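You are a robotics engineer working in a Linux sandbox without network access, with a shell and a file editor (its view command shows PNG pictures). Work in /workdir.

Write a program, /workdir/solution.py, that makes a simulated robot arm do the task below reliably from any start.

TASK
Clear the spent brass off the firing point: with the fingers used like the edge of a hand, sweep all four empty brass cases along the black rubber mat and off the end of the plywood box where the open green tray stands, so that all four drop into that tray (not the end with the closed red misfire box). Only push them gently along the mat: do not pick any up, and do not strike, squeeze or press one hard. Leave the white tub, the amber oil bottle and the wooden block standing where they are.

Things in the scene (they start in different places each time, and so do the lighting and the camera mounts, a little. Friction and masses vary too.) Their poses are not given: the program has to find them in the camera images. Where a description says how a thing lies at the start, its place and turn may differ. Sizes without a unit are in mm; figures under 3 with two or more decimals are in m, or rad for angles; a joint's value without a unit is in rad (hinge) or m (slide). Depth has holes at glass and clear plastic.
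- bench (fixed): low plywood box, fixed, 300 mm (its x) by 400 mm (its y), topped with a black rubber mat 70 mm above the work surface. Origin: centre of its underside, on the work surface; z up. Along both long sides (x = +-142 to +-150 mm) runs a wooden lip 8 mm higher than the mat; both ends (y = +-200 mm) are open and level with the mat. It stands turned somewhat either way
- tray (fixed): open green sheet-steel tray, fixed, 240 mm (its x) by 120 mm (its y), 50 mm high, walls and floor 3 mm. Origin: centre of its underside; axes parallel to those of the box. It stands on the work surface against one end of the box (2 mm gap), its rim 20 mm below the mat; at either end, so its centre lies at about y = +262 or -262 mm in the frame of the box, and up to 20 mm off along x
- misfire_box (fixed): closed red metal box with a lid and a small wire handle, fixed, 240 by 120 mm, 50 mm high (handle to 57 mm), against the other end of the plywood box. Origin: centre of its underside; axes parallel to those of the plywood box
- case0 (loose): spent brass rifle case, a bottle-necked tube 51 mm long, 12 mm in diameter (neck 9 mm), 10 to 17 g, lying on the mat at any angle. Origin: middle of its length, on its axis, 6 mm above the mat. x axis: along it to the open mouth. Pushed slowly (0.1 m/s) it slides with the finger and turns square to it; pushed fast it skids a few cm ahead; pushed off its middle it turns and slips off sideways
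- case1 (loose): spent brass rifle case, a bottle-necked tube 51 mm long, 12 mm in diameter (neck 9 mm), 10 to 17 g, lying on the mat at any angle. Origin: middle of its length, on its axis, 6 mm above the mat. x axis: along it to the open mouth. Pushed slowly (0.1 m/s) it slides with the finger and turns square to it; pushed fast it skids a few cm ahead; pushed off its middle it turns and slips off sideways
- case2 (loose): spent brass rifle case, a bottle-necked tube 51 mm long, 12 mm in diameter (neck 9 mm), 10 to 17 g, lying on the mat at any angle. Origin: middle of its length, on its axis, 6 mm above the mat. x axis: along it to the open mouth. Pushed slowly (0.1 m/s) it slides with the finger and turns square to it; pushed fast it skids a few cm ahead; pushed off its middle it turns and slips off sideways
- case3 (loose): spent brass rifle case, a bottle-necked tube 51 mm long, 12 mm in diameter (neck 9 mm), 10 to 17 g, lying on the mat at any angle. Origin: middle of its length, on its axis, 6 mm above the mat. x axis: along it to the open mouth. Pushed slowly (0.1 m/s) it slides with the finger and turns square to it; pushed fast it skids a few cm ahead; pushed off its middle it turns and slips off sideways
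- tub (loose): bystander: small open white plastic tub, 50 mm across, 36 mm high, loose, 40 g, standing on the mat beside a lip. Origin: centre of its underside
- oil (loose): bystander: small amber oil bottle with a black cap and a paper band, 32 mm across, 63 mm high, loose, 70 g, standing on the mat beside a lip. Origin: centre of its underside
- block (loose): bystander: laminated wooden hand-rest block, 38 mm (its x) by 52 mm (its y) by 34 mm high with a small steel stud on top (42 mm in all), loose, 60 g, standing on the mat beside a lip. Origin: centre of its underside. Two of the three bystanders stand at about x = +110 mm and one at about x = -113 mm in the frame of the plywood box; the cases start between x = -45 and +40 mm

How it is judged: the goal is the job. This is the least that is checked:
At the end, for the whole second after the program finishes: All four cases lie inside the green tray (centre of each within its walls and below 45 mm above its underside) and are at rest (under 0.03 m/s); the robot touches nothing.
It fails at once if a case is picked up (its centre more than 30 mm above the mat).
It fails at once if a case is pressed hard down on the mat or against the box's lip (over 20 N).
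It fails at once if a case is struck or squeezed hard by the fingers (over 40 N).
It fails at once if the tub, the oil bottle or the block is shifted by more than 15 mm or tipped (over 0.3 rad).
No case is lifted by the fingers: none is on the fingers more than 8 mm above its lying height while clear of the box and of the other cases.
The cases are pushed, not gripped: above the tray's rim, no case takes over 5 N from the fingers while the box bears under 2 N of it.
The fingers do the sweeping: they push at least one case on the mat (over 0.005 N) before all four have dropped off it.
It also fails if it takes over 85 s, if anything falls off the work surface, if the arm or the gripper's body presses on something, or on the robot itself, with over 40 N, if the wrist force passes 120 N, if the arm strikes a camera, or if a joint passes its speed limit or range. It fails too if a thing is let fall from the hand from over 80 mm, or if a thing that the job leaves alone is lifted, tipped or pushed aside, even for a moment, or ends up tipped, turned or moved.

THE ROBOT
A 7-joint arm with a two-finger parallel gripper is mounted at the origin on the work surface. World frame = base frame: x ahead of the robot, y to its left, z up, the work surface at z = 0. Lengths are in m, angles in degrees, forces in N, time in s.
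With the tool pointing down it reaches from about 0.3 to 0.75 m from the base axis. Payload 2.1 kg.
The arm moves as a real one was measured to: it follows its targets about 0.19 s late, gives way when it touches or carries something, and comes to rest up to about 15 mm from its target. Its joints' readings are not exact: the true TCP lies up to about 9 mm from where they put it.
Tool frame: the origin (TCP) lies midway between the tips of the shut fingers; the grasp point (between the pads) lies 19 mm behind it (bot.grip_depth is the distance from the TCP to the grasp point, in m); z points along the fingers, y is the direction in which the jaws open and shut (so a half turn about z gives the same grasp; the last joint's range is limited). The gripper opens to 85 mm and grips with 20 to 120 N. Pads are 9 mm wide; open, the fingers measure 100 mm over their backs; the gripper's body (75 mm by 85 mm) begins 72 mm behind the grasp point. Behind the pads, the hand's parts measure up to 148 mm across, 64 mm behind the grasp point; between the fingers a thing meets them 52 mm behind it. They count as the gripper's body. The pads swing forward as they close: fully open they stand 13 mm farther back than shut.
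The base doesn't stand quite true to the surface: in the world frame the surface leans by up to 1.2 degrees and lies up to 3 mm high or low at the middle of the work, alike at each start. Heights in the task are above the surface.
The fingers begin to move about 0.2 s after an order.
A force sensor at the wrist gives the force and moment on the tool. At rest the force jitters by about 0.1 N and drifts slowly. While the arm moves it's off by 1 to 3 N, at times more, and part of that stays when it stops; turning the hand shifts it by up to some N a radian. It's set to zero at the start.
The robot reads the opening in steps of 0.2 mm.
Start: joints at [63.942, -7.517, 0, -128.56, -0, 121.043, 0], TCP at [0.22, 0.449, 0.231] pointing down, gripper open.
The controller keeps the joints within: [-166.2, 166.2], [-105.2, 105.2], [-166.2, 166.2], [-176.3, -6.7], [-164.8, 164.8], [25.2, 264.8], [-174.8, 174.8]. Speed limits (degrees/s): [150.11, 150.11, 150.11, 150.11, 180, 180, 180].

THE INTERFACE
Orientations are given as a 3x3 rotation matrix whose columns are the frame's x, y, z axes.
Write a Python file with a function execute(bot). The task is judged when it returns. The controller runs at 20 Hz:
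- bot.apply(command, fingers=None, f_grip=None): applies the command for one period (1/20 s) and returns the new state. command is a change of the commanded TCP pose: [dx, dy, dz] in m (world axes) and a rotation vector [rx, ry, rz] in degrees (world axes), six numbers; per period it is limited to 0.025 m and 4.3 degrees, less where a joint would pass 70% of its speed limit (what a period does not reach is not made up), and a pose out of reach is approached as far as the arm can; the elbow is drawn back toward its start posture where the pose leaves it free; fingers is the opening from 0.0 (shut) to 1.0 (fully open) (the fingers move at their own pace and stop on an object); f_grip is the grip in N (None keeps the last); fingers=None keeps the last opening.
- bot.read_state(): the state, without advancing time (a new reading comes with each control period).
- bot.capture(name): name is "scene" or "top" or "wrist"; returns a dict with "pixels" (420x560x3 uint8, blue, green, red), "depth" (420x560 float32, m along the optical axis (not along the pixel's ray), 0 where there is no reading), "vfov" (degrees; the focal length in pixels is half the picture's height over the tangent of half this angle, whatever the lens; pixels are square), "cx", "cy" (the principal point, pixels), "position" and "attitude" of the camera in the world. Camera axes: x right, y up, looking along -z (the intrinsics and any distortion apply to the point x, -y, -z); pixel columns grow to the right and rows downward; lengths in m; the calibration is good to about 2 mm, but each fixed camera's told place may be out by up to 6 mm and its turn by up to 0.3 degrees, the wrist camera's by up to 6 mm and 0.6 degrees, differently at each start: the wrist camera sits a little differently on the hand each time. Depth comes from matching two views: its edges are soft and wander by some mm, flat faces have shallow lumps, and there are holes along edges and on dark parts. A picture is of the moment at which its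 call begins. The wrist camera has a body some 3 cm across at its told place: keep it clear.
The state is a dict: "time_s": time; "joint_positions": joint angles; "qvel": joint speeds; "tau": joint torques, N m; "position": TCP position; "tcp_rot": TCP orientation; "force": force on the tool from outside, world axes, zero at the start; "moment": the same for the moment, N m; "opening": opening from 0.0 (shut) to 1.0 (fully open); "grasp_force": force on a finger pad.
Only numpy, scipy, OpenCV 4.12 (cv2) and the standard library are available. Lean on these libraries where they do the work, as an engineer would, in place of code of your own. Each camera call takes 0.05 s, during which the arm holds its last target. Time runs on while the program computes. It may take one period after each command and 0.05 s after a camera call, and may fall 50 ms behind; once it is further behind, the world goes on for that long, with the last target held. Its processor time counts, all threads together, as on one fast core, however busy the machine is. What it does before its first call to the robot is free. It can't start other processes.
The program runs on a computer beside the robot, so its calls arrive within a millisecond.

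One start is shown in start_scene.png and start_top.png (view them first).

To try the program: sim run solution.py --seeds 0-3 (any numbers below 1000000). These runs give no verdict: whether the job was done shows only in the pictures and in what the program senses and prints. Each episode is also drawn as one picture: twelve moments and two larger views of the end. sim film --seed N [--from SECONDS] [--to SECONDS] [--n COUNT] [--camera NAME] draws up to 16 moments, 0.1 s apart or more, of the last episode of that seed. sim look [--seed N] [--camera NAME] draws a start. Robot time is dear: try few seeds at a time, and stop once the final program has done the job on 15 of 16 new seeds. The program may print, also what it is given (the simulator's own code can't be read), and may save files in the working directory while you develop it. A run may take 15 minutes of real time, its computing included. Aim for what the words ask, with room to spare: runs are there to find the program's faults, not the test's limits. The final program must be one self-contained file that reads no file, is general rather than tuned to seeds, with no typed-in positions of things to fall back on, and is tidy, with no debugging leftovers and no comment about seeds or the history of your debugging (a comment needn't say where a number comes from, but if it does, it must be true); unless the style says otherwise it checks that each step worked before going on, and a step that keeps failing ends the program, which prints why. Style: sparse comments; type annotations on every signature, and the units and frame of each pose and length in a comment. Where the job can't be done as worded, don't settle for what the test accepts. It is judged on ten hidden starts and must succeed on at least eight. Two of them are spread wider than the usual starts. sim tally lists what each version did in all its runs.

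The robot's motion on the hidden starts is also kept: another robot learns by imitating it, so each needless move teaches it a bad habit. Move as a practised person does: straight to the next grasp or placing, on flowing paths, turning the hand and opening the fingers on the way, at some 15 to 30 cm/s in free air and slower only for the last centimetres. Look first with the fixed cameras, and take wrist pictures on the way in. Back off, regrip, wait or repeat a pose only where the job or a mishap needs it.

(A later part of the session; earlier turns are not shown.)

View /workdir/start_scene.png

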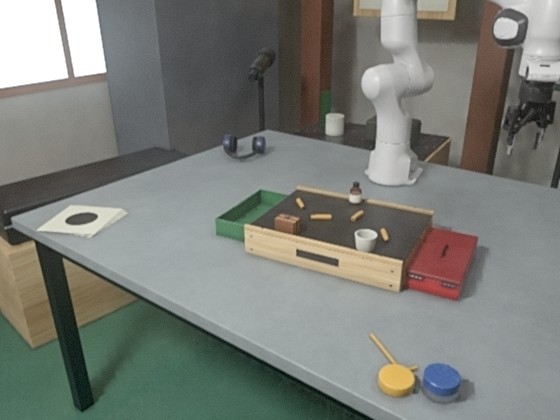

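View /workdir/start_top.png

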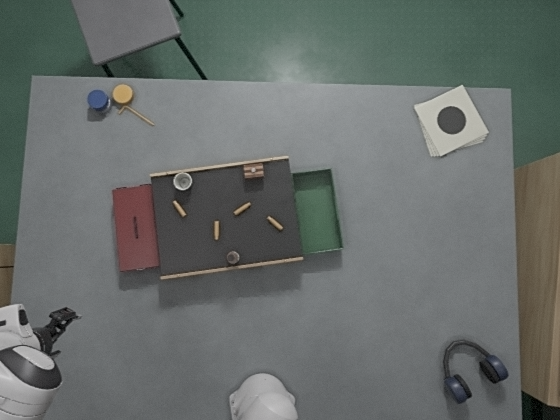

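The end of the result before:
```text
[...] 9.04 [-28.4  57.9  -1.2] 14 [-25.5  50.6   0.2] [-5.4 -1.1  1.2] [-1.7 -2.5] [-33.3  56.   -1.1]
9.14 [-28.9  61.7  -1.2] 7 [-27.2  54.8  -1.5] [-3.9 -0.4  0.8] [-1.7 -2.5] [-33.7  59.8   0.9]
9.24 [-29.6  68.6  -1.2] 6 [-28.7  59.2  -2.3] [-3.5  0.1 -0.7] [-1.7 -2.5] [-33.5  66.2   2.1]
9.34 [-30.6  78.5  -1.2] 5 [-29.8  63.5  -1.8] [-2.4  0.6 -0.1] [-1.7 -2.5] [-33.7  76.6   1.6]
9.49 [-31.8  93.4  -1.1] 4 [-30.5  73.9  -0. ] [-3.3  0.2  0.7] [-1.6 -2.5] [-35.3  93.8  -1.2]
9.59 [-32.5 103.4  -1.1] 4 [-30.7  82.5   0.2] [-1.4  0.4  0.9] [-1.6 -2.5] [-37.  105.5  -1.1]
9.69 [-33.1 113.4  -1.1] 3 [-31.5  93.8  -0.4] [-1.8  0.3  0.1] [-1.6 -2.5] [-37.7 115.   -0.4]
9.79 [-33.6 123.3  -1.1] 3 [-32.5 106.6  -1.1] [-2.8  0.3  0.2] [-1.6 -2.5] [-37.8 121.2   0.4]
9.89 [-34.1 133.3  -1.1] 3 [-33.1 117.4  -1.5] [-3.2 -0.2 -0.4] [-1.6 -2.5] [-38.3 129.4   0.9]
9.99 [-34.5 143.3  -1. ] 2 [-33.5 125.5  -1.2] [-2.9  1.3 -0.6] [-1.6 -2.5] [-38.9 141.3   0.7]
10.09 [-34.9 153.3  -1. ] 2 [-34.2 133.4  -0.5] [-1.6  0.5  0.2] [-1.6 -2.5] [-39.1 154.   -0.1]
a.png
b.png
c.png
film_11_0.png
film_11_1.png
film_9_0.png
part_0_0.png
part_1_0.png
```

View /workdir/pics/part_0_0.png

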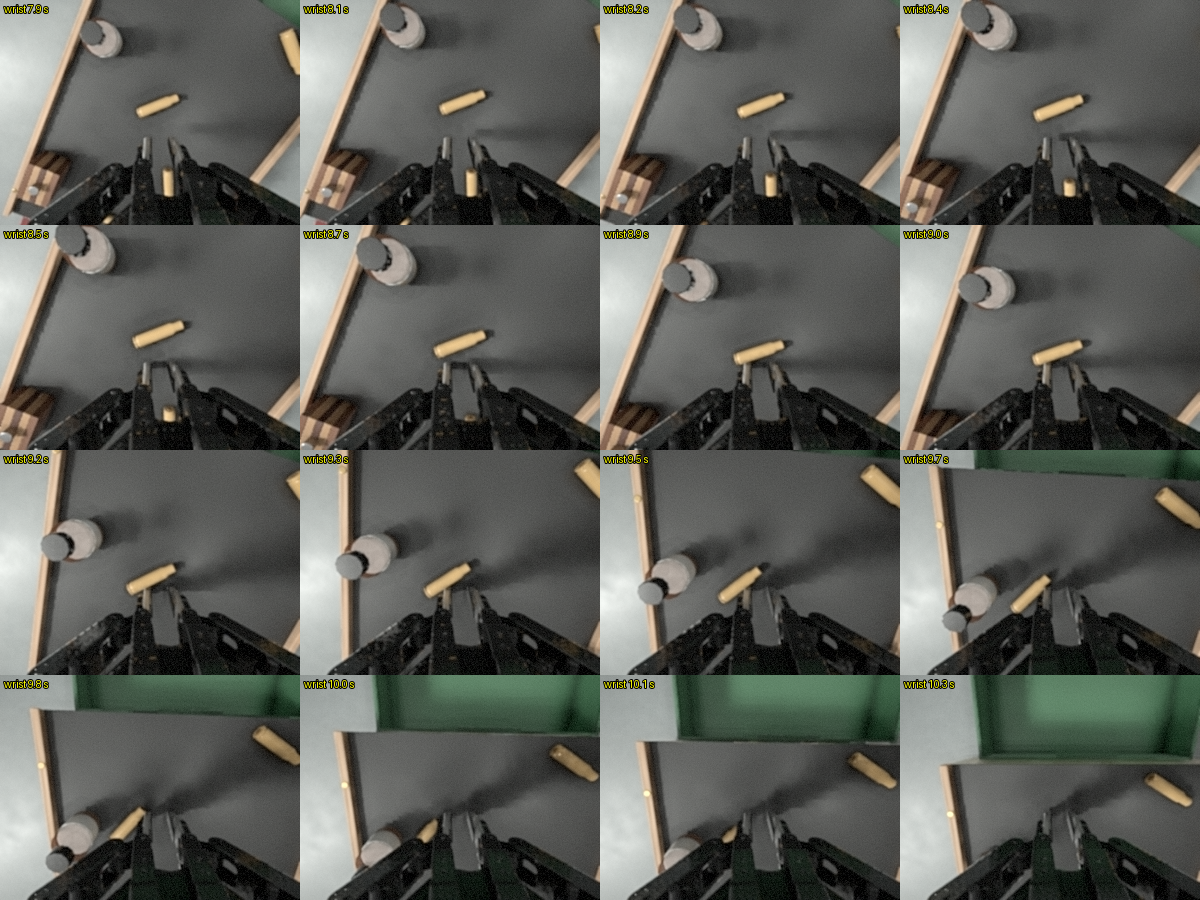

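```bash
cd /workdir; python3 - <<'E'
import pickle,numpy as np
np.set_printoptions(precision=1,suppress=True,linewidth=200)
L=pickle.load(open('data/r_0.40690.pkl','rb'))['log']
print(L[(L[:,0]>13.2)&(L[:,0]<15.5),10])
s=open('solution.py').read()
def rep(a,b):
    global s
    assert s.count(a)==1,a
    s=s.replace(a,b)
def cut(a,b,new):
    global s
    i=s.index(a);j=s.index(b,i);s=s[:i]+new+s[j:]
cut("FINGER_GAP =","# Speeds in",'''FINGER_GAP = 0.28  # share of the full opening: one contact near each end of a case
FINGER_SPAN = 0.019  # from the TCP to the back of a finger
FINGER_FRONT = 0.0045  # from the TCP to the edge that pushes
HAND_HALF_WIDTH = 0.025
RIDE_HEIGHT = 0.002
FEEL_HEIGHT = 0.010
HOVER_HEIGHT = 0.030
STANDOFF = 0.012  # from the fingers to the case, on landing
OVERRUN = 0.024  # of the case past the end of the mat
HAND_RADIUS = 0.045  # tightest turn of the stroke
CASE_TURN_RADIUS = 0.035  # on which a case pushed at one end comes square
MAX_SKEW = np.radians(20)  # between the hand and the case, beyond which the hand stops turning
STEP = 0.004

''')
rep("mask[self.rise > 0.022] = 0","mask[self.rise > tallest] = 0")
rep("    def brass(self) -> Array:\n",'    def brass(self, tallest: float) -> Array:\n        """Brass-coloured pixels that rise less than tallest (m)."""\n')
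rep("cv2.dilate(view.brass(), size)","cv2.dilate(view.brass(0.0), size)")
rep("mask = view.brass()","mask = view.brass(0.013)")
rep("TRAY_HALF + 0.008).brass()","TRAY_HALF + 0.008).brass(0.030)")
rep('''def spot_of(''','''@dataclass
class Stroke:
    """A case being pushed, or an array of them. It slides square to its axis, so the hand turns about it."""

    spot: Any  # of the case
    course: Any  # rad, heading square to the case's axis
    heading: Any  # rad, of the hand
    lane: Any  # m, x at which the case is to leave the mat

    def hand(self, gap: float = 0.0) -> Any:
        """Spot of the TCP with the fingers gap (m) behind the case."""
        skew = np.abs(self.heading - self.course)
        behind = gap + FINGER_FRONT + CASE_RADIUS / np.cos(skew) + FINGER_SPAN * np.tan(skew)
        return self.spot - 1j * np.exp(1j * self.heading) * behind

    def pose(self, z: float, gap: float = 0.0) -> Array:
        spot = self.hand(gap)
        return np.array([spot.real, spot.imag, z, self.heading])

    def turn_wanted(self) -> Any:
        """From the hand's heading to that which leads to the lane, rad."""
        return np.arctan2(self.spot.real - self.lane, 0.10) - self.heading

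    def advance(self, length: float) -> None:
        """Pushes the case on by length (m)."""
        skew = self.heading - self.course
        turn = np.clip(self.turn_wanted(), np.minimum(-MAX_SKEW - skew, 0), np.maximum(MAX_SKEW - skew, 0))
        self.heading = self.heading + np.clip(turn, -length / HAND_RADIUS, length / HAND_RADIUS)
        self.course = self.course + np.clip(self.heading - self.course, -length / CASE_TURN_RADIUS, length / CASE_TURN_RADIUS)
        self.spot = self.spot + 1j * np.exp(1j * self.course) * length


def half_turns_off(angle: Any) -> Any:
    """The angle (rad) brought within a quarter turn of zero."""
    return (angle + np.pi / 2) % np.pi - np.pi / 2


def spot_of(''')
cut("def plan_stroke","def curve",'''def plan_stroke(case: Case, layout: Layout, mat: Frame, heading_now: float | None = None) -> Stroke:
    """Tries headings and lanes, and picks the stroke that turns least and keeps clear of other things."""
    starts = np.radians(np.arange(-120, 121, 8)) + (heading_now or 0.0)
    starts = starts[(np.abs(half_turns_off(case.angle - starts)) < np.radians(40)) & (np.abs(starts) < np.radians(125))]
    lanes = layout.tray.real + np.linspace(-0.05, 0.05, 7)
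    heading, lane = np.repeat(starts, len(lanes)), np.tile(lanes, len(starts))
    skew = half_turns_off(case.angle - heading)
    trial = Stroke(np.full(len(lane), case.spot), heading + skew, heading, lane)

    trail = [(trial.hand(STANDOFF), heading, trial.spot)]
    while len(trail) < 2 or trail[-1][2].imag.min() < layout.edge:
        trail.append((trial.hand(), trial.heading, trial.spot))
        trial.advance(STEP)
    hands, headings, spots = (np.array(part) for part in zip(*trail))
    ends = np.argmax(spots.imag >= layout.edge, axis=0)
    index = np.minimum(np.arange(len(trail))[:, None], ends)
    hands, headings, spots = (np.take_along_axis(part, index, 0) for part in (hands, headings, spots))
    swept, swept_headings = np.r_[hands[:1], hands[1::2], spots[1::2]], np.r_[headings[:1], headings[1::2], headings[1::2]]

    along = np.linspace(-0.02, 0.02, 3)
    others = np.ravel([c.spot + along * np.exp(1j * c.angle) for c in layout.cases if c is not case])
    world = spot_of(mat.origin) + hands * spot_of(mat.axes[:, 0])
    last_joint = np.angle(world) - hand_bearing(mat) - headings
    cost = (
        (skew / np.radians(40)) ** 2
        + excess(np.abs(skew), MAX_SKEW, np.radians(10))
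        + np.abs(np.diff(headings, axis=0)).sum(axis=0)
        + np.abs(headings[-1])
        + 3 * STEP * ends
        + excess(np.abs(spots[-1].real - layout.tray.real), 0.035, 0.02)
        + excess(-clearance(swept, swept_headings, layout.bystanders).min(axis=0), -BYSTANDER_RADIUS - 0.025, 0.010)
        + excess(-clearance(swept, swept_headings, others).min(axis=0), -0.018, 0.007)
        + excess(np.abs(last_joint).max(axis=0), WRIST_LIMIT, np.radians(2))
        + excess(np.abs(world).max(axis=0), REACH, 0.02)
    )
    if heading_now is not None:
        cost += 4 * np.abs(heading - heading_now)
    best = np.argmin(cost)
    return Stroke(case.spot, heading[best] + skew[best], heading[best], lane[best])


''')
rep("def approach(self, case: Case) -> Array:","def approach(self, case: Case) -> Stroke:")
rep("above(stroke[0], self.level + HOVER_HEIGHT)","stroke.pose(self.level + HOVER_HEIGHT, STANDOFF)")
rep("change = stroke[0] - self.arm.pose","change = stroke.pose(0.0, STANDOFF) - self.arm.pose")
cut("    def push(self","    def rise(",'''    def land(self, stroke: Stroke) -> None:
        """Lowers the fingers behind the case and brings them up to it."""
        arm = self.arm
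        if self.touch is None:
            self.feel_mat(stroke.pose(0.0, STANDOFF))
            z = self.level + self.touch + RIDE_HEIGHT
            arm.move(curve([arm.pose, stroke.pose(z, STANDOFF), stroke.pose(z)]), MEET_SPEED, FEEL_SPEED, MEET_SPEED)
            return
        z = self.level + self.touch + RIDE_HEIGHT
        landing = stroke.pose(z, STANDOFF)
        bend = curve([above(landing, 0.006), landing, landing, stroke.pose(z)])
        path = np.r_[self.descent(bend[0])[:-1], bend]
        for _, pose in arm.poses(path, np.interp(path[:, 2] - z, [0.006, 0.015], [MEET_SPEED, LAND_SPEED]), LAND_SPEED, MEET_SPEED):
            arm.step(pose)
            if arm.load > JAM_FORCE:
                raise Mishap("the fingers came down on something")

    def push(self, stroke: Stroke) -> None:
        """Pushes the case off the end, keeping it midway between the fingers by the wrist camera."""
        arm = self.arm
        speed, z = MEET_SPEED, arm.pose[2]
        sidestep = swing = 0.0  # m and rad: corrections to the case's place and course still to be made
        looked, before = arm.time, arm.time - PERIOD
        while stroke.spot.imag < self.layout.edge + OVERRUN:
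            turning = abs(stroke.turn_wanted()) + abs(stroke.heading - stroke.course) > np.radians(10)
            if arm.time - looked > (0.17 if turning else 0.37) and arm.tip[1] < self.layout.edge - 0.025:
                offset, skew = self.sight_case()
                sidestep, swing = 0.6 * offset, 0.5 * (stroke.heading + skew - stroke.course) * (abs(skew) > np.radians(6))
                looked = arm.time
            interval, before = min(arm.time - before, 2 * PERIOD), arm.time
            speed = min(MEET_SPEED if turning else PUSH_SPEED, speed + 0.15 * interval)
            stroke.spot += 0.4 * sidestep * np.exp(1j * stroke.heading)
            stroke.course += 0.4 * swing
            sidestep, swing = 0.6 * sidestep, 0.6 * swing
            stroke.advance(speed * interval)
            z += 0.25 * (self.level + self.touch + RIDE_HEIGHT - z)
            arm.step(stroke.pose(z))
            if arm.load > JAM_FORCE:
                raise Mishap("the fingers ran onto something")

    def sight_case(self) -> tuple[float, float]:
        """The pushed case's offset to the right of the fingers (m) and its skew from them (rad)."""
        tip, heading = spot_of(self.arm.tip), self.arm.heading
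        for case in self.look():
            seen = (case.spot - tip) * np.exp(-1j * heading)
            if abs(seen.real) < 0.024 and -0.002 < seen.imag < 0.06:
                return seen.real, half_turns_off(case.angle - heading)
        raise Mishap("the case slipped off the fingers")

''')
rep('''                self.push(case, self.approach(case))
''','''                stroke = self.approach(case)
                self.land(stroke)
                self.push(stroke)
''')
rep('''                continue
            if not self.layout.cases:''','''                continue
            self.layout.cases = [other for other in self.layout.cases if other is not case]
            self.drop_pending = True
            if not self.layout.cases:''')
rep('''        heading = np.angle(spot_of(self.state["tcp_rot"][:, 0])) - hand_bearing(mat)
        self.pose = np.r_[mat.local(self.sent[0]), heading]
''','''        self.pose = np.r_[self.tip, np.angle(spot_of(self.state["tcp_rot"][:, 0])) - hand_bearing(mat)]
        self.lifts = deque([self.state["force"][2]], maxlen=20)  # N, upward force on the tool
''')
rep('''    def restart(''','''    @property
    def heading(self) -> float:
        """Measured heading, rad."""
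        return float(np.angle(1j * spot_of(self.state["tcp_rot"][:, 0] @ self.mat.axes)))

    @property
    def load(self) -> float:
        """Rise (N) of the upward force on the tool above its recent level."""
        return self.lifts[-1] - float(np.median(self.lifts))

    def restart(''')
rep('''        self.history.append(np.r_[self.time, pose])

    def hold''','''        self.history.append(np.r_[self.time, pose])
        self.lifts.append(self.state["force"][2])

    def hold''')
rep('''        free = deque([arm.state["force"][2]], maxlen=8)
        while arm.state["force"][2] < np.median(free) + TOUCH_FORCE:''','''        while arm.load < TOUCH_FORCE or arm.tip[2] > self.level + 0.009:''')
rep('''            free.append(arm.state["force"][2])
''','')
rep("        if abs(touch) > 0.009:\n            raise Mishap(\"the fingers met something that is not the mat\")\n        self.touch = touch\n","")
rep("        touch = arm.tip[2] - self.level\n","        self.touch = arm.tip[2] - self.level\n")
rep("if arm.pose[2] < self.level - 0.02:","if arm.pose[2] < self.level - 0.02 or arm.load > JAM_FORCE:")
open('solution.py','w').write(s)

h=open('hook.py').read()
h=h.replace("s['joint_positions']])","s['joint_positions'],a.sent[1].as_rotvec(),a.heading])")
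i=h.index("    ch=Sweeper.check_hold");j=h.index("    try: _exec")
h=h[:i]+'''    ch=Sweeper.sight_case
    def chk(w):
        tip,hd,t=spot_of(w.arm.tip),w.arm.heading,w.arm.time;r=ch(w);EV.append(('hold',t,tip,hd,r));return r
    Sweeper.sight_case=chk
    pu=Sweeper.push
    def push(w,s):
        e=['push',w.arm.time,dict(vars(s)),w.layout.bystanders.copy(),w.layout.edge];EV.append(e)
        try: pu(w,s)
        finally: e.append(w.arm.time)
    Sweeper.push=push
'''+h[j:]
h=h.replace("_exec=execute","_exec=execute\nMAX_MISHAPS=1")
open('hook.py','w').write(h)
E
cat > rep.py <<'E'
import pickle,sys,numpy as np,glob,os
from solution import *
np.set_printoptions(precision=1,suppress=True,linewidth=200)
for f in sorted(glob.glob('data/r_*.pkl'),key=os.path.getmtime)[-int(sys.argv[1]):]:
    d=pickle.load(open(f,'rb'));L=d['log'];print(f,'box',d['mat'][0]*1e3,'touch %.1f'%(L[-1,12]*1e3),'byst',len(d['ev'][0][3]),'q7 %.0f %.0f'%(L[:,22].min(),L[:,22].max()),'q4 %.0f'%L[:,19].max(),'t0 %.2f'%L[0,0])
    for e in d['ev']:
        if e[0]!='push': continue
        s=e[2];T=L[(L[:,0]>e[1]+.15)&(L[:,0]<=e[5])];z=spot_of(T[:,5:8])
        h=(T[:,7]-T[:,11]-T[:,12])*1e3
        H=[x for x in d['ev'] if x[0]=='hold' and e[1]<x[1]<=e[5]]
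        print('  t%.1f head %4.0f course %4.0f h %.1f..%.1f first %.1f clr %.0f exit %.0f'%(e[1],np.degrees(s['heading']),np.degrees(s['course']),h.min(),h.max(),h[0],clearance(z,T[:,4],e[3]).min()*1e3,z[-1].real*1e3),' '.join('%.0f:(%.0f,%.0f)'%(np.degrees(x[3]),x[4][0]*1e3,np.degrees(x[4][1])) for x in H))
E
cat > off.py <<'E'
import pickle,glob,time,numpy as np,cv2
from solution import *
ims=[]
for f in sorted(glob.glob('data/g_*.pkl')):
    d=pickle.load(open(f,'rb'));mat=find_mat(d['top']);L=find_layout(d['top'],mat)
    v=PlanView(d['top'],mat,(0,0.05,.006),np.array([.17,.28]));im=cv2.cvtColor(v.hsv,cv2.COLOR_HSV2BGR)
    px=lambda z:(int(((z-v.corner)/PIXEL).real),int(((z-v.corner)/PIXEL).imag))
    for b in L.bystanders: cv2.circle(im,px(b),28,(0,0,255))
    print(len(L.bystanders),[bool(c.whole) for c in L.cases],end=' ')
    while L.cases:
        c=max(L.cases,key=lambda c:c.spot.imag);t=time.process_time();s=plan_stroke(c,L,mat);print('%.0fms h%.0f/%.0f'%((time.process_time()-t)*1e3,np.degrees(s.heading),np.degrees(s.course)),end=' ')
        z=s.hand(STANDOFF);e=np.exp(1j*s.heading)*.019;cv2.line(im,px(z-e),px(z+e),(0,255,0),2);P=[z]
        while s.spot.imag<.22: P.append(s.hand());s.advance(.003)
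        cv2.polylines(im,[np.array([px(z) for z in P])],False,(255,255,0))
        L.cases=[k for k in L.cases if k is not c]
    print();ims.append(im)
cv2.imwrite('pics/a.png',np.vstack([np.hstack(ims[:4]),np.hstack(ims[4:8])]))
E
python3 off.py;  cat solution.py hook.py > dev.py; sim run dev.py --seeds 0-1; python3 rep.py 2
```

View /workdir/pics/a.png

```text
[ 1.1  0.3 -0.4  0.2 -1.  -0.  -1.7  0.1 -0.6 -1.1 -0.5 -1.4 -0.2 -0.3  0.1 -0.2  0.4  0.4  2.   2.   0.9  0.  -0.2 13.  -0.5 -0.3 -0.1  0.6  0.1  0.2 -0.6 -0.4  0.6 -0.8  0.  -0.2  0.5 -0.3 -0.5
 -0.6 -0.4 -1.  -0.7  0.7  0.1]
3 [True, True, True, True] 2ms h0/-2 6ms h-48/-63 7ms h88/93 4ms h0/-13 
3 [True, True, True, True] 3ms h32/48 5ms h-32/-50 7ms h48/66 5ms h0/-2 
3 [True, True, True, True] 2ms h0/-12 5ms h-48/-66 7ms h64/80 6ms h-96/-112 
3 [True, True, True, True] 4ms h64/74 4ms h-24/-36 6ms h48/61 6ms h-24/-39 
3 [True, True, True, True] 2ms h0/-12 3ms h-8/-16 4ms h8/16 7ms h-8/-21 
3 [True, True, True, True] 4ms h-32/-49 4ms h32/50 5ms h-48/-58 16ms h0/7 
3 [True, True, True, True] 4ms h-64/-78 5ms h24/41 7ms h24/41 8ms h-32/-50 
3 [True, True, True, True] 2ms h0/-10 3ms h-8/-6 6ms h72/86 4ms h8/17 
seed 0: ran (23.9 s)
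  peaks (forces smoothed over 0.04 s; joint_speed as a share of its limit): {'wrist_N': 8.63, 'joint_speed': 0.48}
  printed:
    6.7 s: brass of about 1.1 cases lies in the tray
    10.7 s: brass of about 2.0 cases lies in the tray
    16.0 s: brass of about 3.3 cases lies in the tray
    22.4 s: brass of about 3.9 cases lies in the tray
    done: all four cases are in the tray
    key 0.42407
seed 1: ran (22.85 s)
  peaks (forces smoothed over 0.04 s; joint_speed as a share of its limit): {'wrist_N': 7.77, 'joint_speed': 0.49}
  printed:
    5.8 s: brass of about 1.1 cases lies in the tray
    9.6 s: brass of about 2.3 cases lies in the tray
    15.2 s: brass of about 3.5 cases lies in the tray
    21.3 s: brass of about 4.7 cases lies in the tray
    done: all four cases are in the tray
    key 0.40690
seed 0 drawn, picture: /workdir/pics/film_13_0.png
seed 1 drawn, picture: /workdir/pics/film_13_1.png
2 run
data/r_0.40690.pkl box [602.2 134.4  72.1] touch -2.0 byst 3 q7 -137 -0 q4 -91 t0 0.10
  t4.1 head   32 course   50 h 1.8..5.5 first 5.1 clr 110 exit 3 30:(2,20) 8:(7,0)
  t7.2 head  -32 course  -49 h 0.6..3.3 first 0.7 clr 72 exit -12 -29:(4,-19) -7:(-1,-7) -5:(-0,1) -3:(0,1)
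  t11.8 head   56 course   67 h 0.7..5.9 first 3.3 clr 58 exit 4 53:(-1,10) 42:(-0,11) 10:(-1,7) -1:(-6,-2) -2:(-5,-0) -3:(-4,1) -3:(-1,1)
  t17.3 head    0 course    0 h 0.5..4.2 first 1.9 clr 55 exit -41 0:(2,4) 1:(0,4) 1:(0,4) 1:(0,4) 0:(0,3) 0:(1,3) 1:(1,4)
data/r_0.42407.pkl box [ 598.3 -123.5   77.8] touch -2.7 byst 3 q7 -124 -0 q4 -95 t0 0.10
  t4.7 head  -32 course  -48 h 0.6..5.0 first 0.6 clr 118 exit 42 -29:(5,-21) -18:(1,-6) 12:(-2,-4)
  t8.2 head   32 course   52 h 1.3..4.2 first 2.8 clr 46 exit -35 31:(0,21) 21:(1,10) -3:(4,1) -1:(4,1) 1:(4,1)
  t12.4 head  -48 course  -56 h 0.4..4.7 first 0.4 clr 31 exit 34 -45:(4,-13) -34:(2,-0) -18:(-1,-5) 14:(-2,-1) 9:(-3,0) 5:(0,0) 3:(2,0) 3:(3,0)
  t18.1 head    0 course    9 h 0.3..4.4 first 2.1 clr 67 exit -18 -2:(3,2) -1:(3,1) 0:(2,1) 1:(0,2) 1:(1,1) 1:(2,1) 1:(3,1)
```

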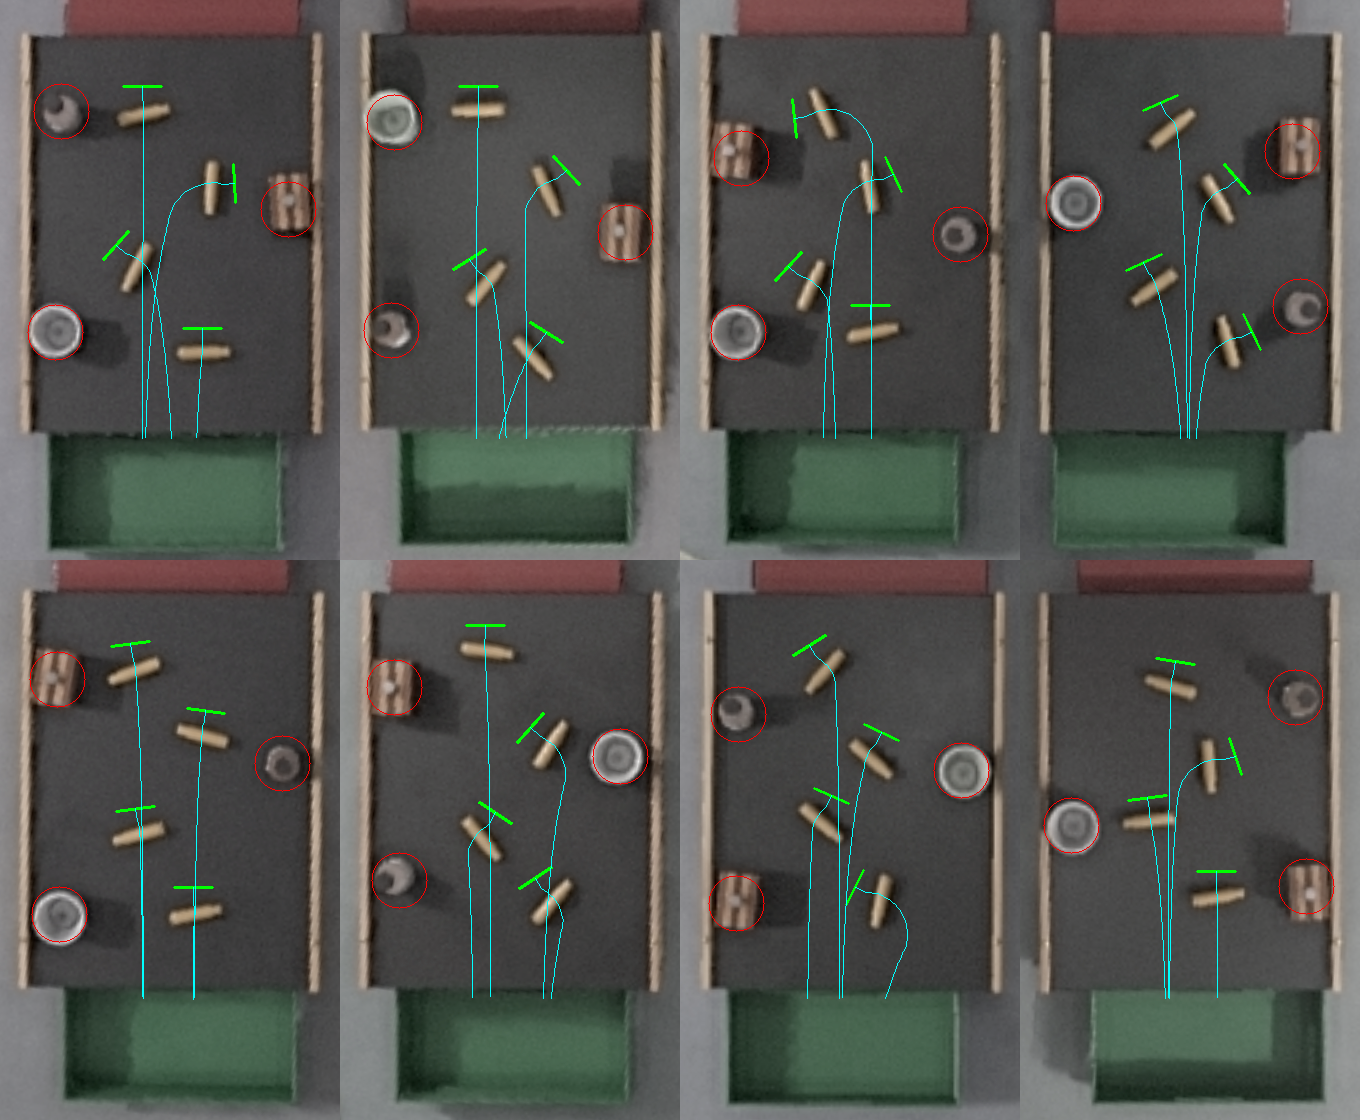

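```bash
cd /workdir; python3 - <<'E'
s=open('solution.py').read()
def rep(a,b):
    global s
    assert s.count(a)==1,a
    s=s.replace(a,b)
rep('''above its recent level."""
        return self.lifts[-1] - float(np.median(self.lifts))''','''above its recent level, lone spikes aside."""
        return float(min(list(self.lifts)[-2:]) - np.median(self.lifts))''')
rep("CASE_AREA = 6.0e-4","CASE_AREA = 6.6e-4")
rep("np.radians(160)","np.radians(165)")
open('solution.py','w').write(s)
E
cat > syn.py <<'E'
import pickle,glob,copy,numpy as np
from solution import *
rng=np.random.default_rng(0);LS=[]
for f in sorted(glob.glob('data/g_*.pkl')):
    d=pickle.load(open(f,'rb'));mat=find_mat(d['top']);LS.append(find_layout(d['top'],mat))
out=[]
for n in range(500):
    L=copy.deepcopy(LS[n%8]);a=np.radians(rng.uniform(-18,18))+np.pi*rng.integers(2)
    mat=Frame(np.array([rng.uniform(.43,.65),rng.uniform(-.16,.16),.07]),Rotation.from_rotvec([0,0,a]).as_matrix())
    for c in L.cases: c.spot=np.clip(c.spot.real+rng.uniform(-.008,.008),-.045,.045)+1j*(c.spot.imag+rng.uniform(-.012,.012));c.angle=rng.uniform(-np.pi/2,np.pi/2)
    while L.cases:
        c=max(L.cases,key=lambda c:c.spot.imag);s=plan_stroke(c,L,mat);h0,sk=s.heading,abs(s.heading-s.course);L.cases=[k for k in L.cases if k is not c]
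        u=np.linspace(-1,1,9);P=[s.hand(STANDOFF)+u*.017*np.exp(1j*s.heading)];q7=0;r=0
        while s.spot.imag<.224:
            P+=[s.hand()+u*.017*np.exp(1j*s.heading),s.spot+u*.021*np.exp(1j*s.course)];w=spot_of(mat.origin)+s.hand()*spot_of(mat.axes[:,0]);q7=max(q7,abs(np.angle(w)-hand_bearing(mat)-s.heading));r=max(r,abs(w))
            if s.spot.imag<.2: ex=(s.spot.real-L.tray.real,s.heading)
            s.advance(.003)
        P=np.ravel(P);O=np.ravel([k.spot+u*.021*np.exp(1j*k.angle) for k in L.cases])
        out.append([(abs(P[:,None]-L.bystanders).min()-.031)*1e3,(abs(P[:,None]-O).min(initial=1)-.011)*1e3,abs(np.degrees(h0)),np.degrees(sk),np.degrees(q7),abs(ex[0])*1e3,abs(np.degrees(ex[1])),r*1e3])
np.set_printoptions(precision=1,suppress=True,linewidth=200)
print('byst other head skew q7 exit exithead reach');print(np.percentile(out,[0,.5,2,5,50,95,98,99.5,100],axis=0))
E
python3 syn.py; python3 - <<'E'
import pickle,numpy as np,cv2
L=pickle.load(open('/workdir/data/r_0.42407.pkl','rb'))['log'];t=L[:,0]
im=np.full((800,1700,3),255,'u1')
def pl(y,y0,sc,col): cv2.polylines(im,[np.c_[t*70+10,y0-y*sc].astype(np.int32)],False,col);cv2.line(im,(0,y0),(1700,y0),(200,200,200))
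pl(np.r_[0,np.linalg.norm(np.diff(L[:,5:8],axis=0),axis=1)/np.diff(t)],250,600,(0,0,0))
pl(np.clip(L[:,7]-L[:,11]-L[-1,12],-1,.05),520,5000,(255,0,0));pl(np.clip(L[:,15]-L[:,11]-L[-1,12],-1,.05),520,5000,(0,160,0))
pl(L[:,26],680,90,(0,0,255));pl(L[:,10],780,8,(0,0,0))
cv2.imwrite('/workdir/pics/b.png',im)
E
```

View /workdir/pics/b.png

View /workdir/pics/film_13_0.png

```text
byst other head skew q7 exit exithead reach
[[ -8.3  -0.3   0.    0.   74.5   0.    0.  386.7]
 [  3.1   9.    0.    0.2  83.2   0.1   0.  429.7]
 [ 12.2  15.4   0.    0.5  86.4   0.2   0.  453.9]
 [ 16.8  21.4   0.    1.7  91.5   0.7   0.  477.4]
 [ 34.   54.7  32.   13.  116.2  19.6   0.9 597.6]
 [ 88.7 989.   88.   19.8 160.3  40.1   9.6 705.5]
 [ 94.7 989.   96.   24.6 163.9  45.1  14.6 725.6]
 [100.6 989.  112.   30.7 165.9  48.2  26.3 740.1]
 [106.8 989.  120.   38.5 168.1  65.6  43.7 753.7]]
```

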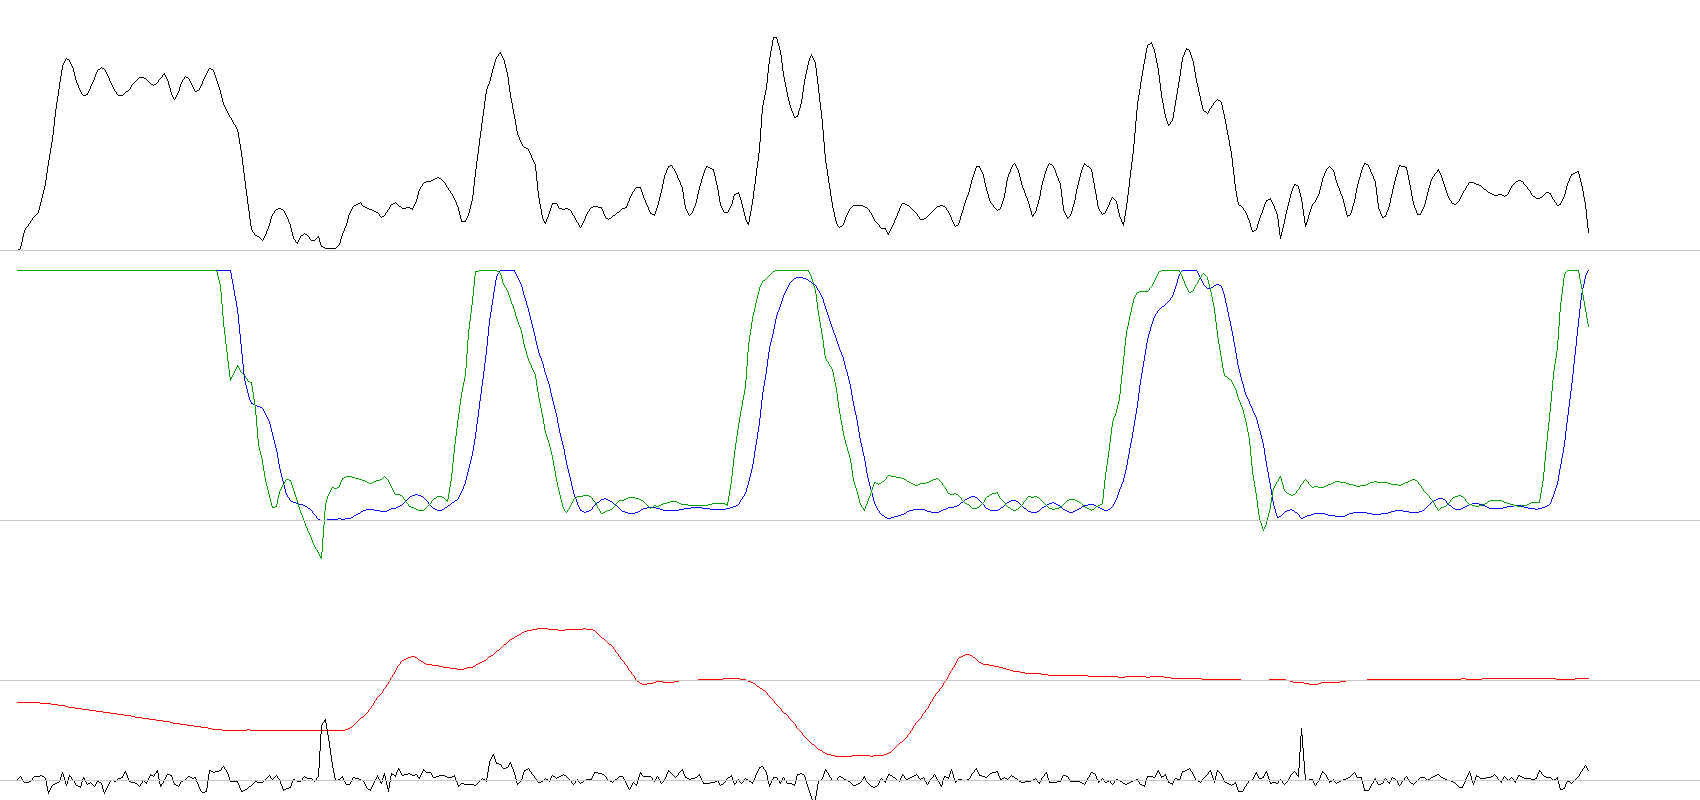

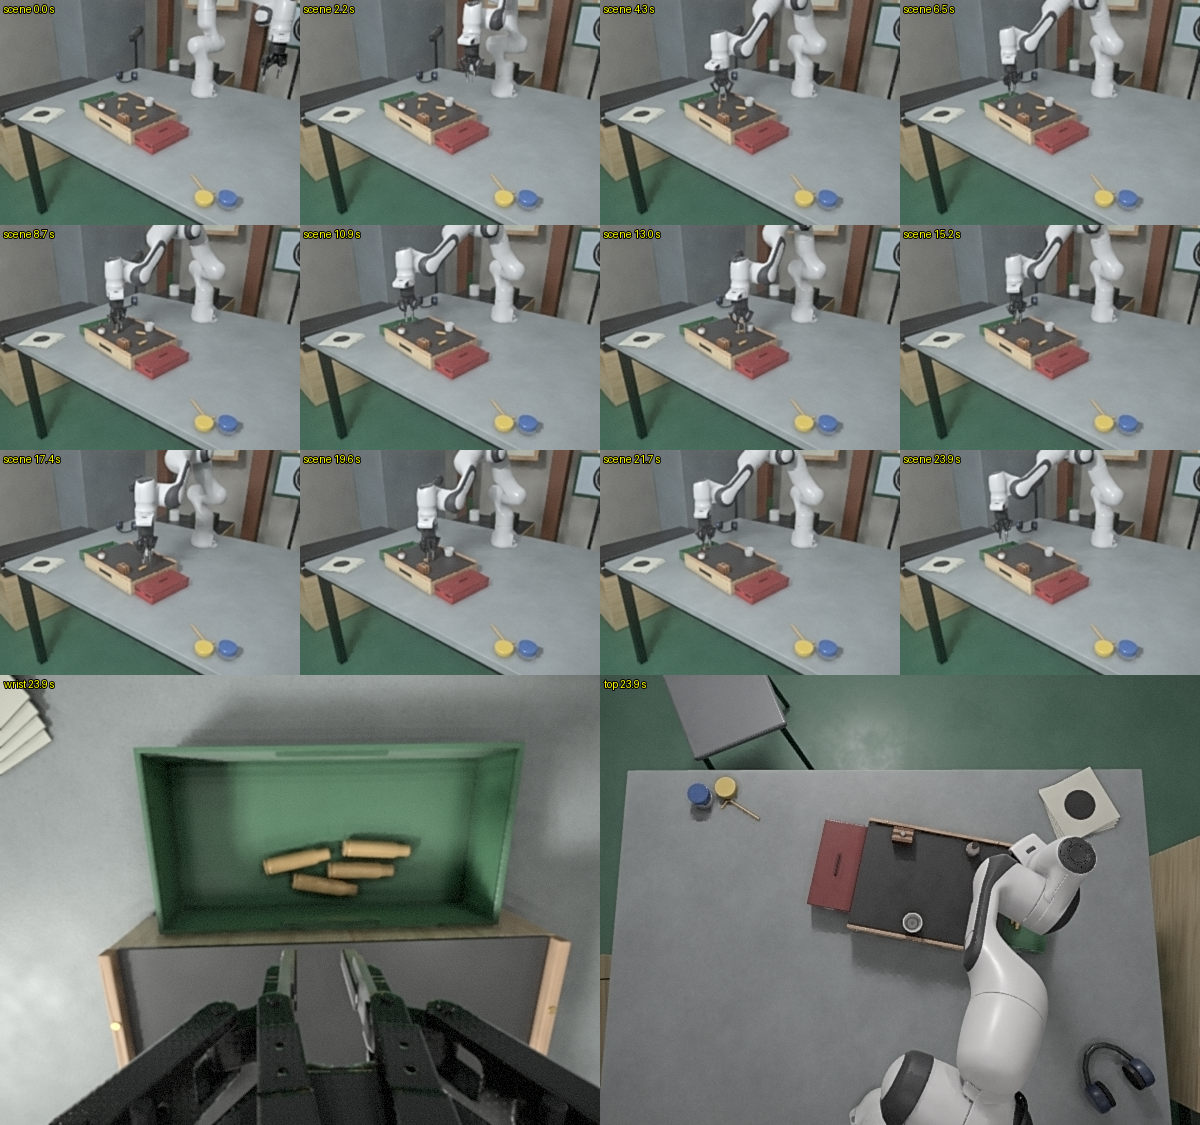

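```bash
cd /workdir; python3 - <<'E'
p=open('plant2.py').read()
p=p.replace("  L=pickle.load(open('data/e1.pkl','rb'))['log'];t=np.array([s['time_s'] for s in L]);Q=np.radians([s['joint_positions'] for s in L])\n  def job(a):\n    k,dl,Lf=a;",
"""  def job(a):
    k,dl,Lf,key=a;d=pickle.load(open(f'data/r_{key}.pkl','rb'));G=d['log'];t=G[:,0];Q=np.radians(G[:,16:23]);L=[dict(cp=d['mat'][0]+d['mat'][1]@r[13:16],cR=Ro.from_rotvec(r[23:26]).as_matrix()) for r in G]
    """).replace("[(k,dl,Lf) for k in (.03,.036) for dl in (.0,.04) for Lf in (.107,.298)]","[(.037,dl,.107,key) for key in ('0.42407','0.40690') for dl in (.0,.02,.04,.06)]")
open('plant3.py','w').write(p)
E
OMP_NUM_THREADS=1 python3 plant3.py
```

```text
(0.037, 0.0, 0.107, '0.42407')
   [1.354 2.159 1.631 0.92  0.512 1.304 1.09 ]
   [  0.638   0.695   1.198   1.179   0.75    0.437   0.305   9.15    9.84    5.288   7.803   7.294   5.905   2.2   439.094   7.464  82.35    1.618   2.423]
(0.037, 0.02, 0.107, '0.42407')
   [1.175 1.799 1.437 0.824 0.427 1.005 1.076]
   [  0.608   0.713   1.137   1.123   0.765   0.458   0.323   8.261   9.304   4.919   7.331   6.577   5.306   2.004 414.827   8.311  69.693   1.661   1.968]
(0.037, 0.04, 0.107, '0.42407')
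   [0.967 1.43  1.27  0.708 0.334 0.73  1.075]
   [  0.632   0.751   1.116   1.039   0.825   0.501   0.378   7.399   8.843   4.598   7.063   5.67    4.617   1.803 406.842  11.371  59.953   2.088   1.633]
(0.037, 0.06, 0.107, '0.42407')
   [0.778 1.064 1.144 0.603 0.279 0.48  1.082]
   [  0.666   0.815   1.093   0.965   0.894   0.551   0.436   6.469   8.291   4.299   6.806   4.728   4.001   1.607 406.181  15.068  51.73    2.516   1.364]
(0.037, 0.0, 0.107, '0.40690')
   [1.333 2.265 2.179 0.661 0.652 1.016 0.853]
   [  0.452   0.578   0.523   1.211   0.627   0.374   0.268   8.503   9.69    8.806   7.354   8.274   6.179   2.202 436.451   4.884  83.307   1.019   2.313]
(0.037, 0.02, 0.107, '0.40690')
   [1.122 1.919 1.912 0.609 0.571 0.809 0.845]
   [  0.406   0.622   0.5     1.16    0.652   0.409   0.292   7.923   9.15    7.945   7.062   7.539   5.58    2.019 424.749   6.573  72.955   1.288   1.943]
(0.037, 0.04, 0.107, '0.40690')
   [0.927 1.542 1.66  0.561 0.517 0.613 0.855]
   [  0.408   0.642   0.529   1.116   0.712   0.455   0.332   6.956   8.644   6.723   6.541   6.459   4.972   1.831 400.995   9.002  60.985   1.622   1.567]
(0.037, 0.06, 0.107, '0.40690')
   [0.749 1.146 1.421 0.541 0.526 0.417 0.87 ]
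   [  0.387   0.69    0.557   1.007   0.777   0.501   0.372   6.089   7.777   5.672   6.216   5.178   4.361   1.627 361.094  11.132  47.619   1.828   1.203]
```

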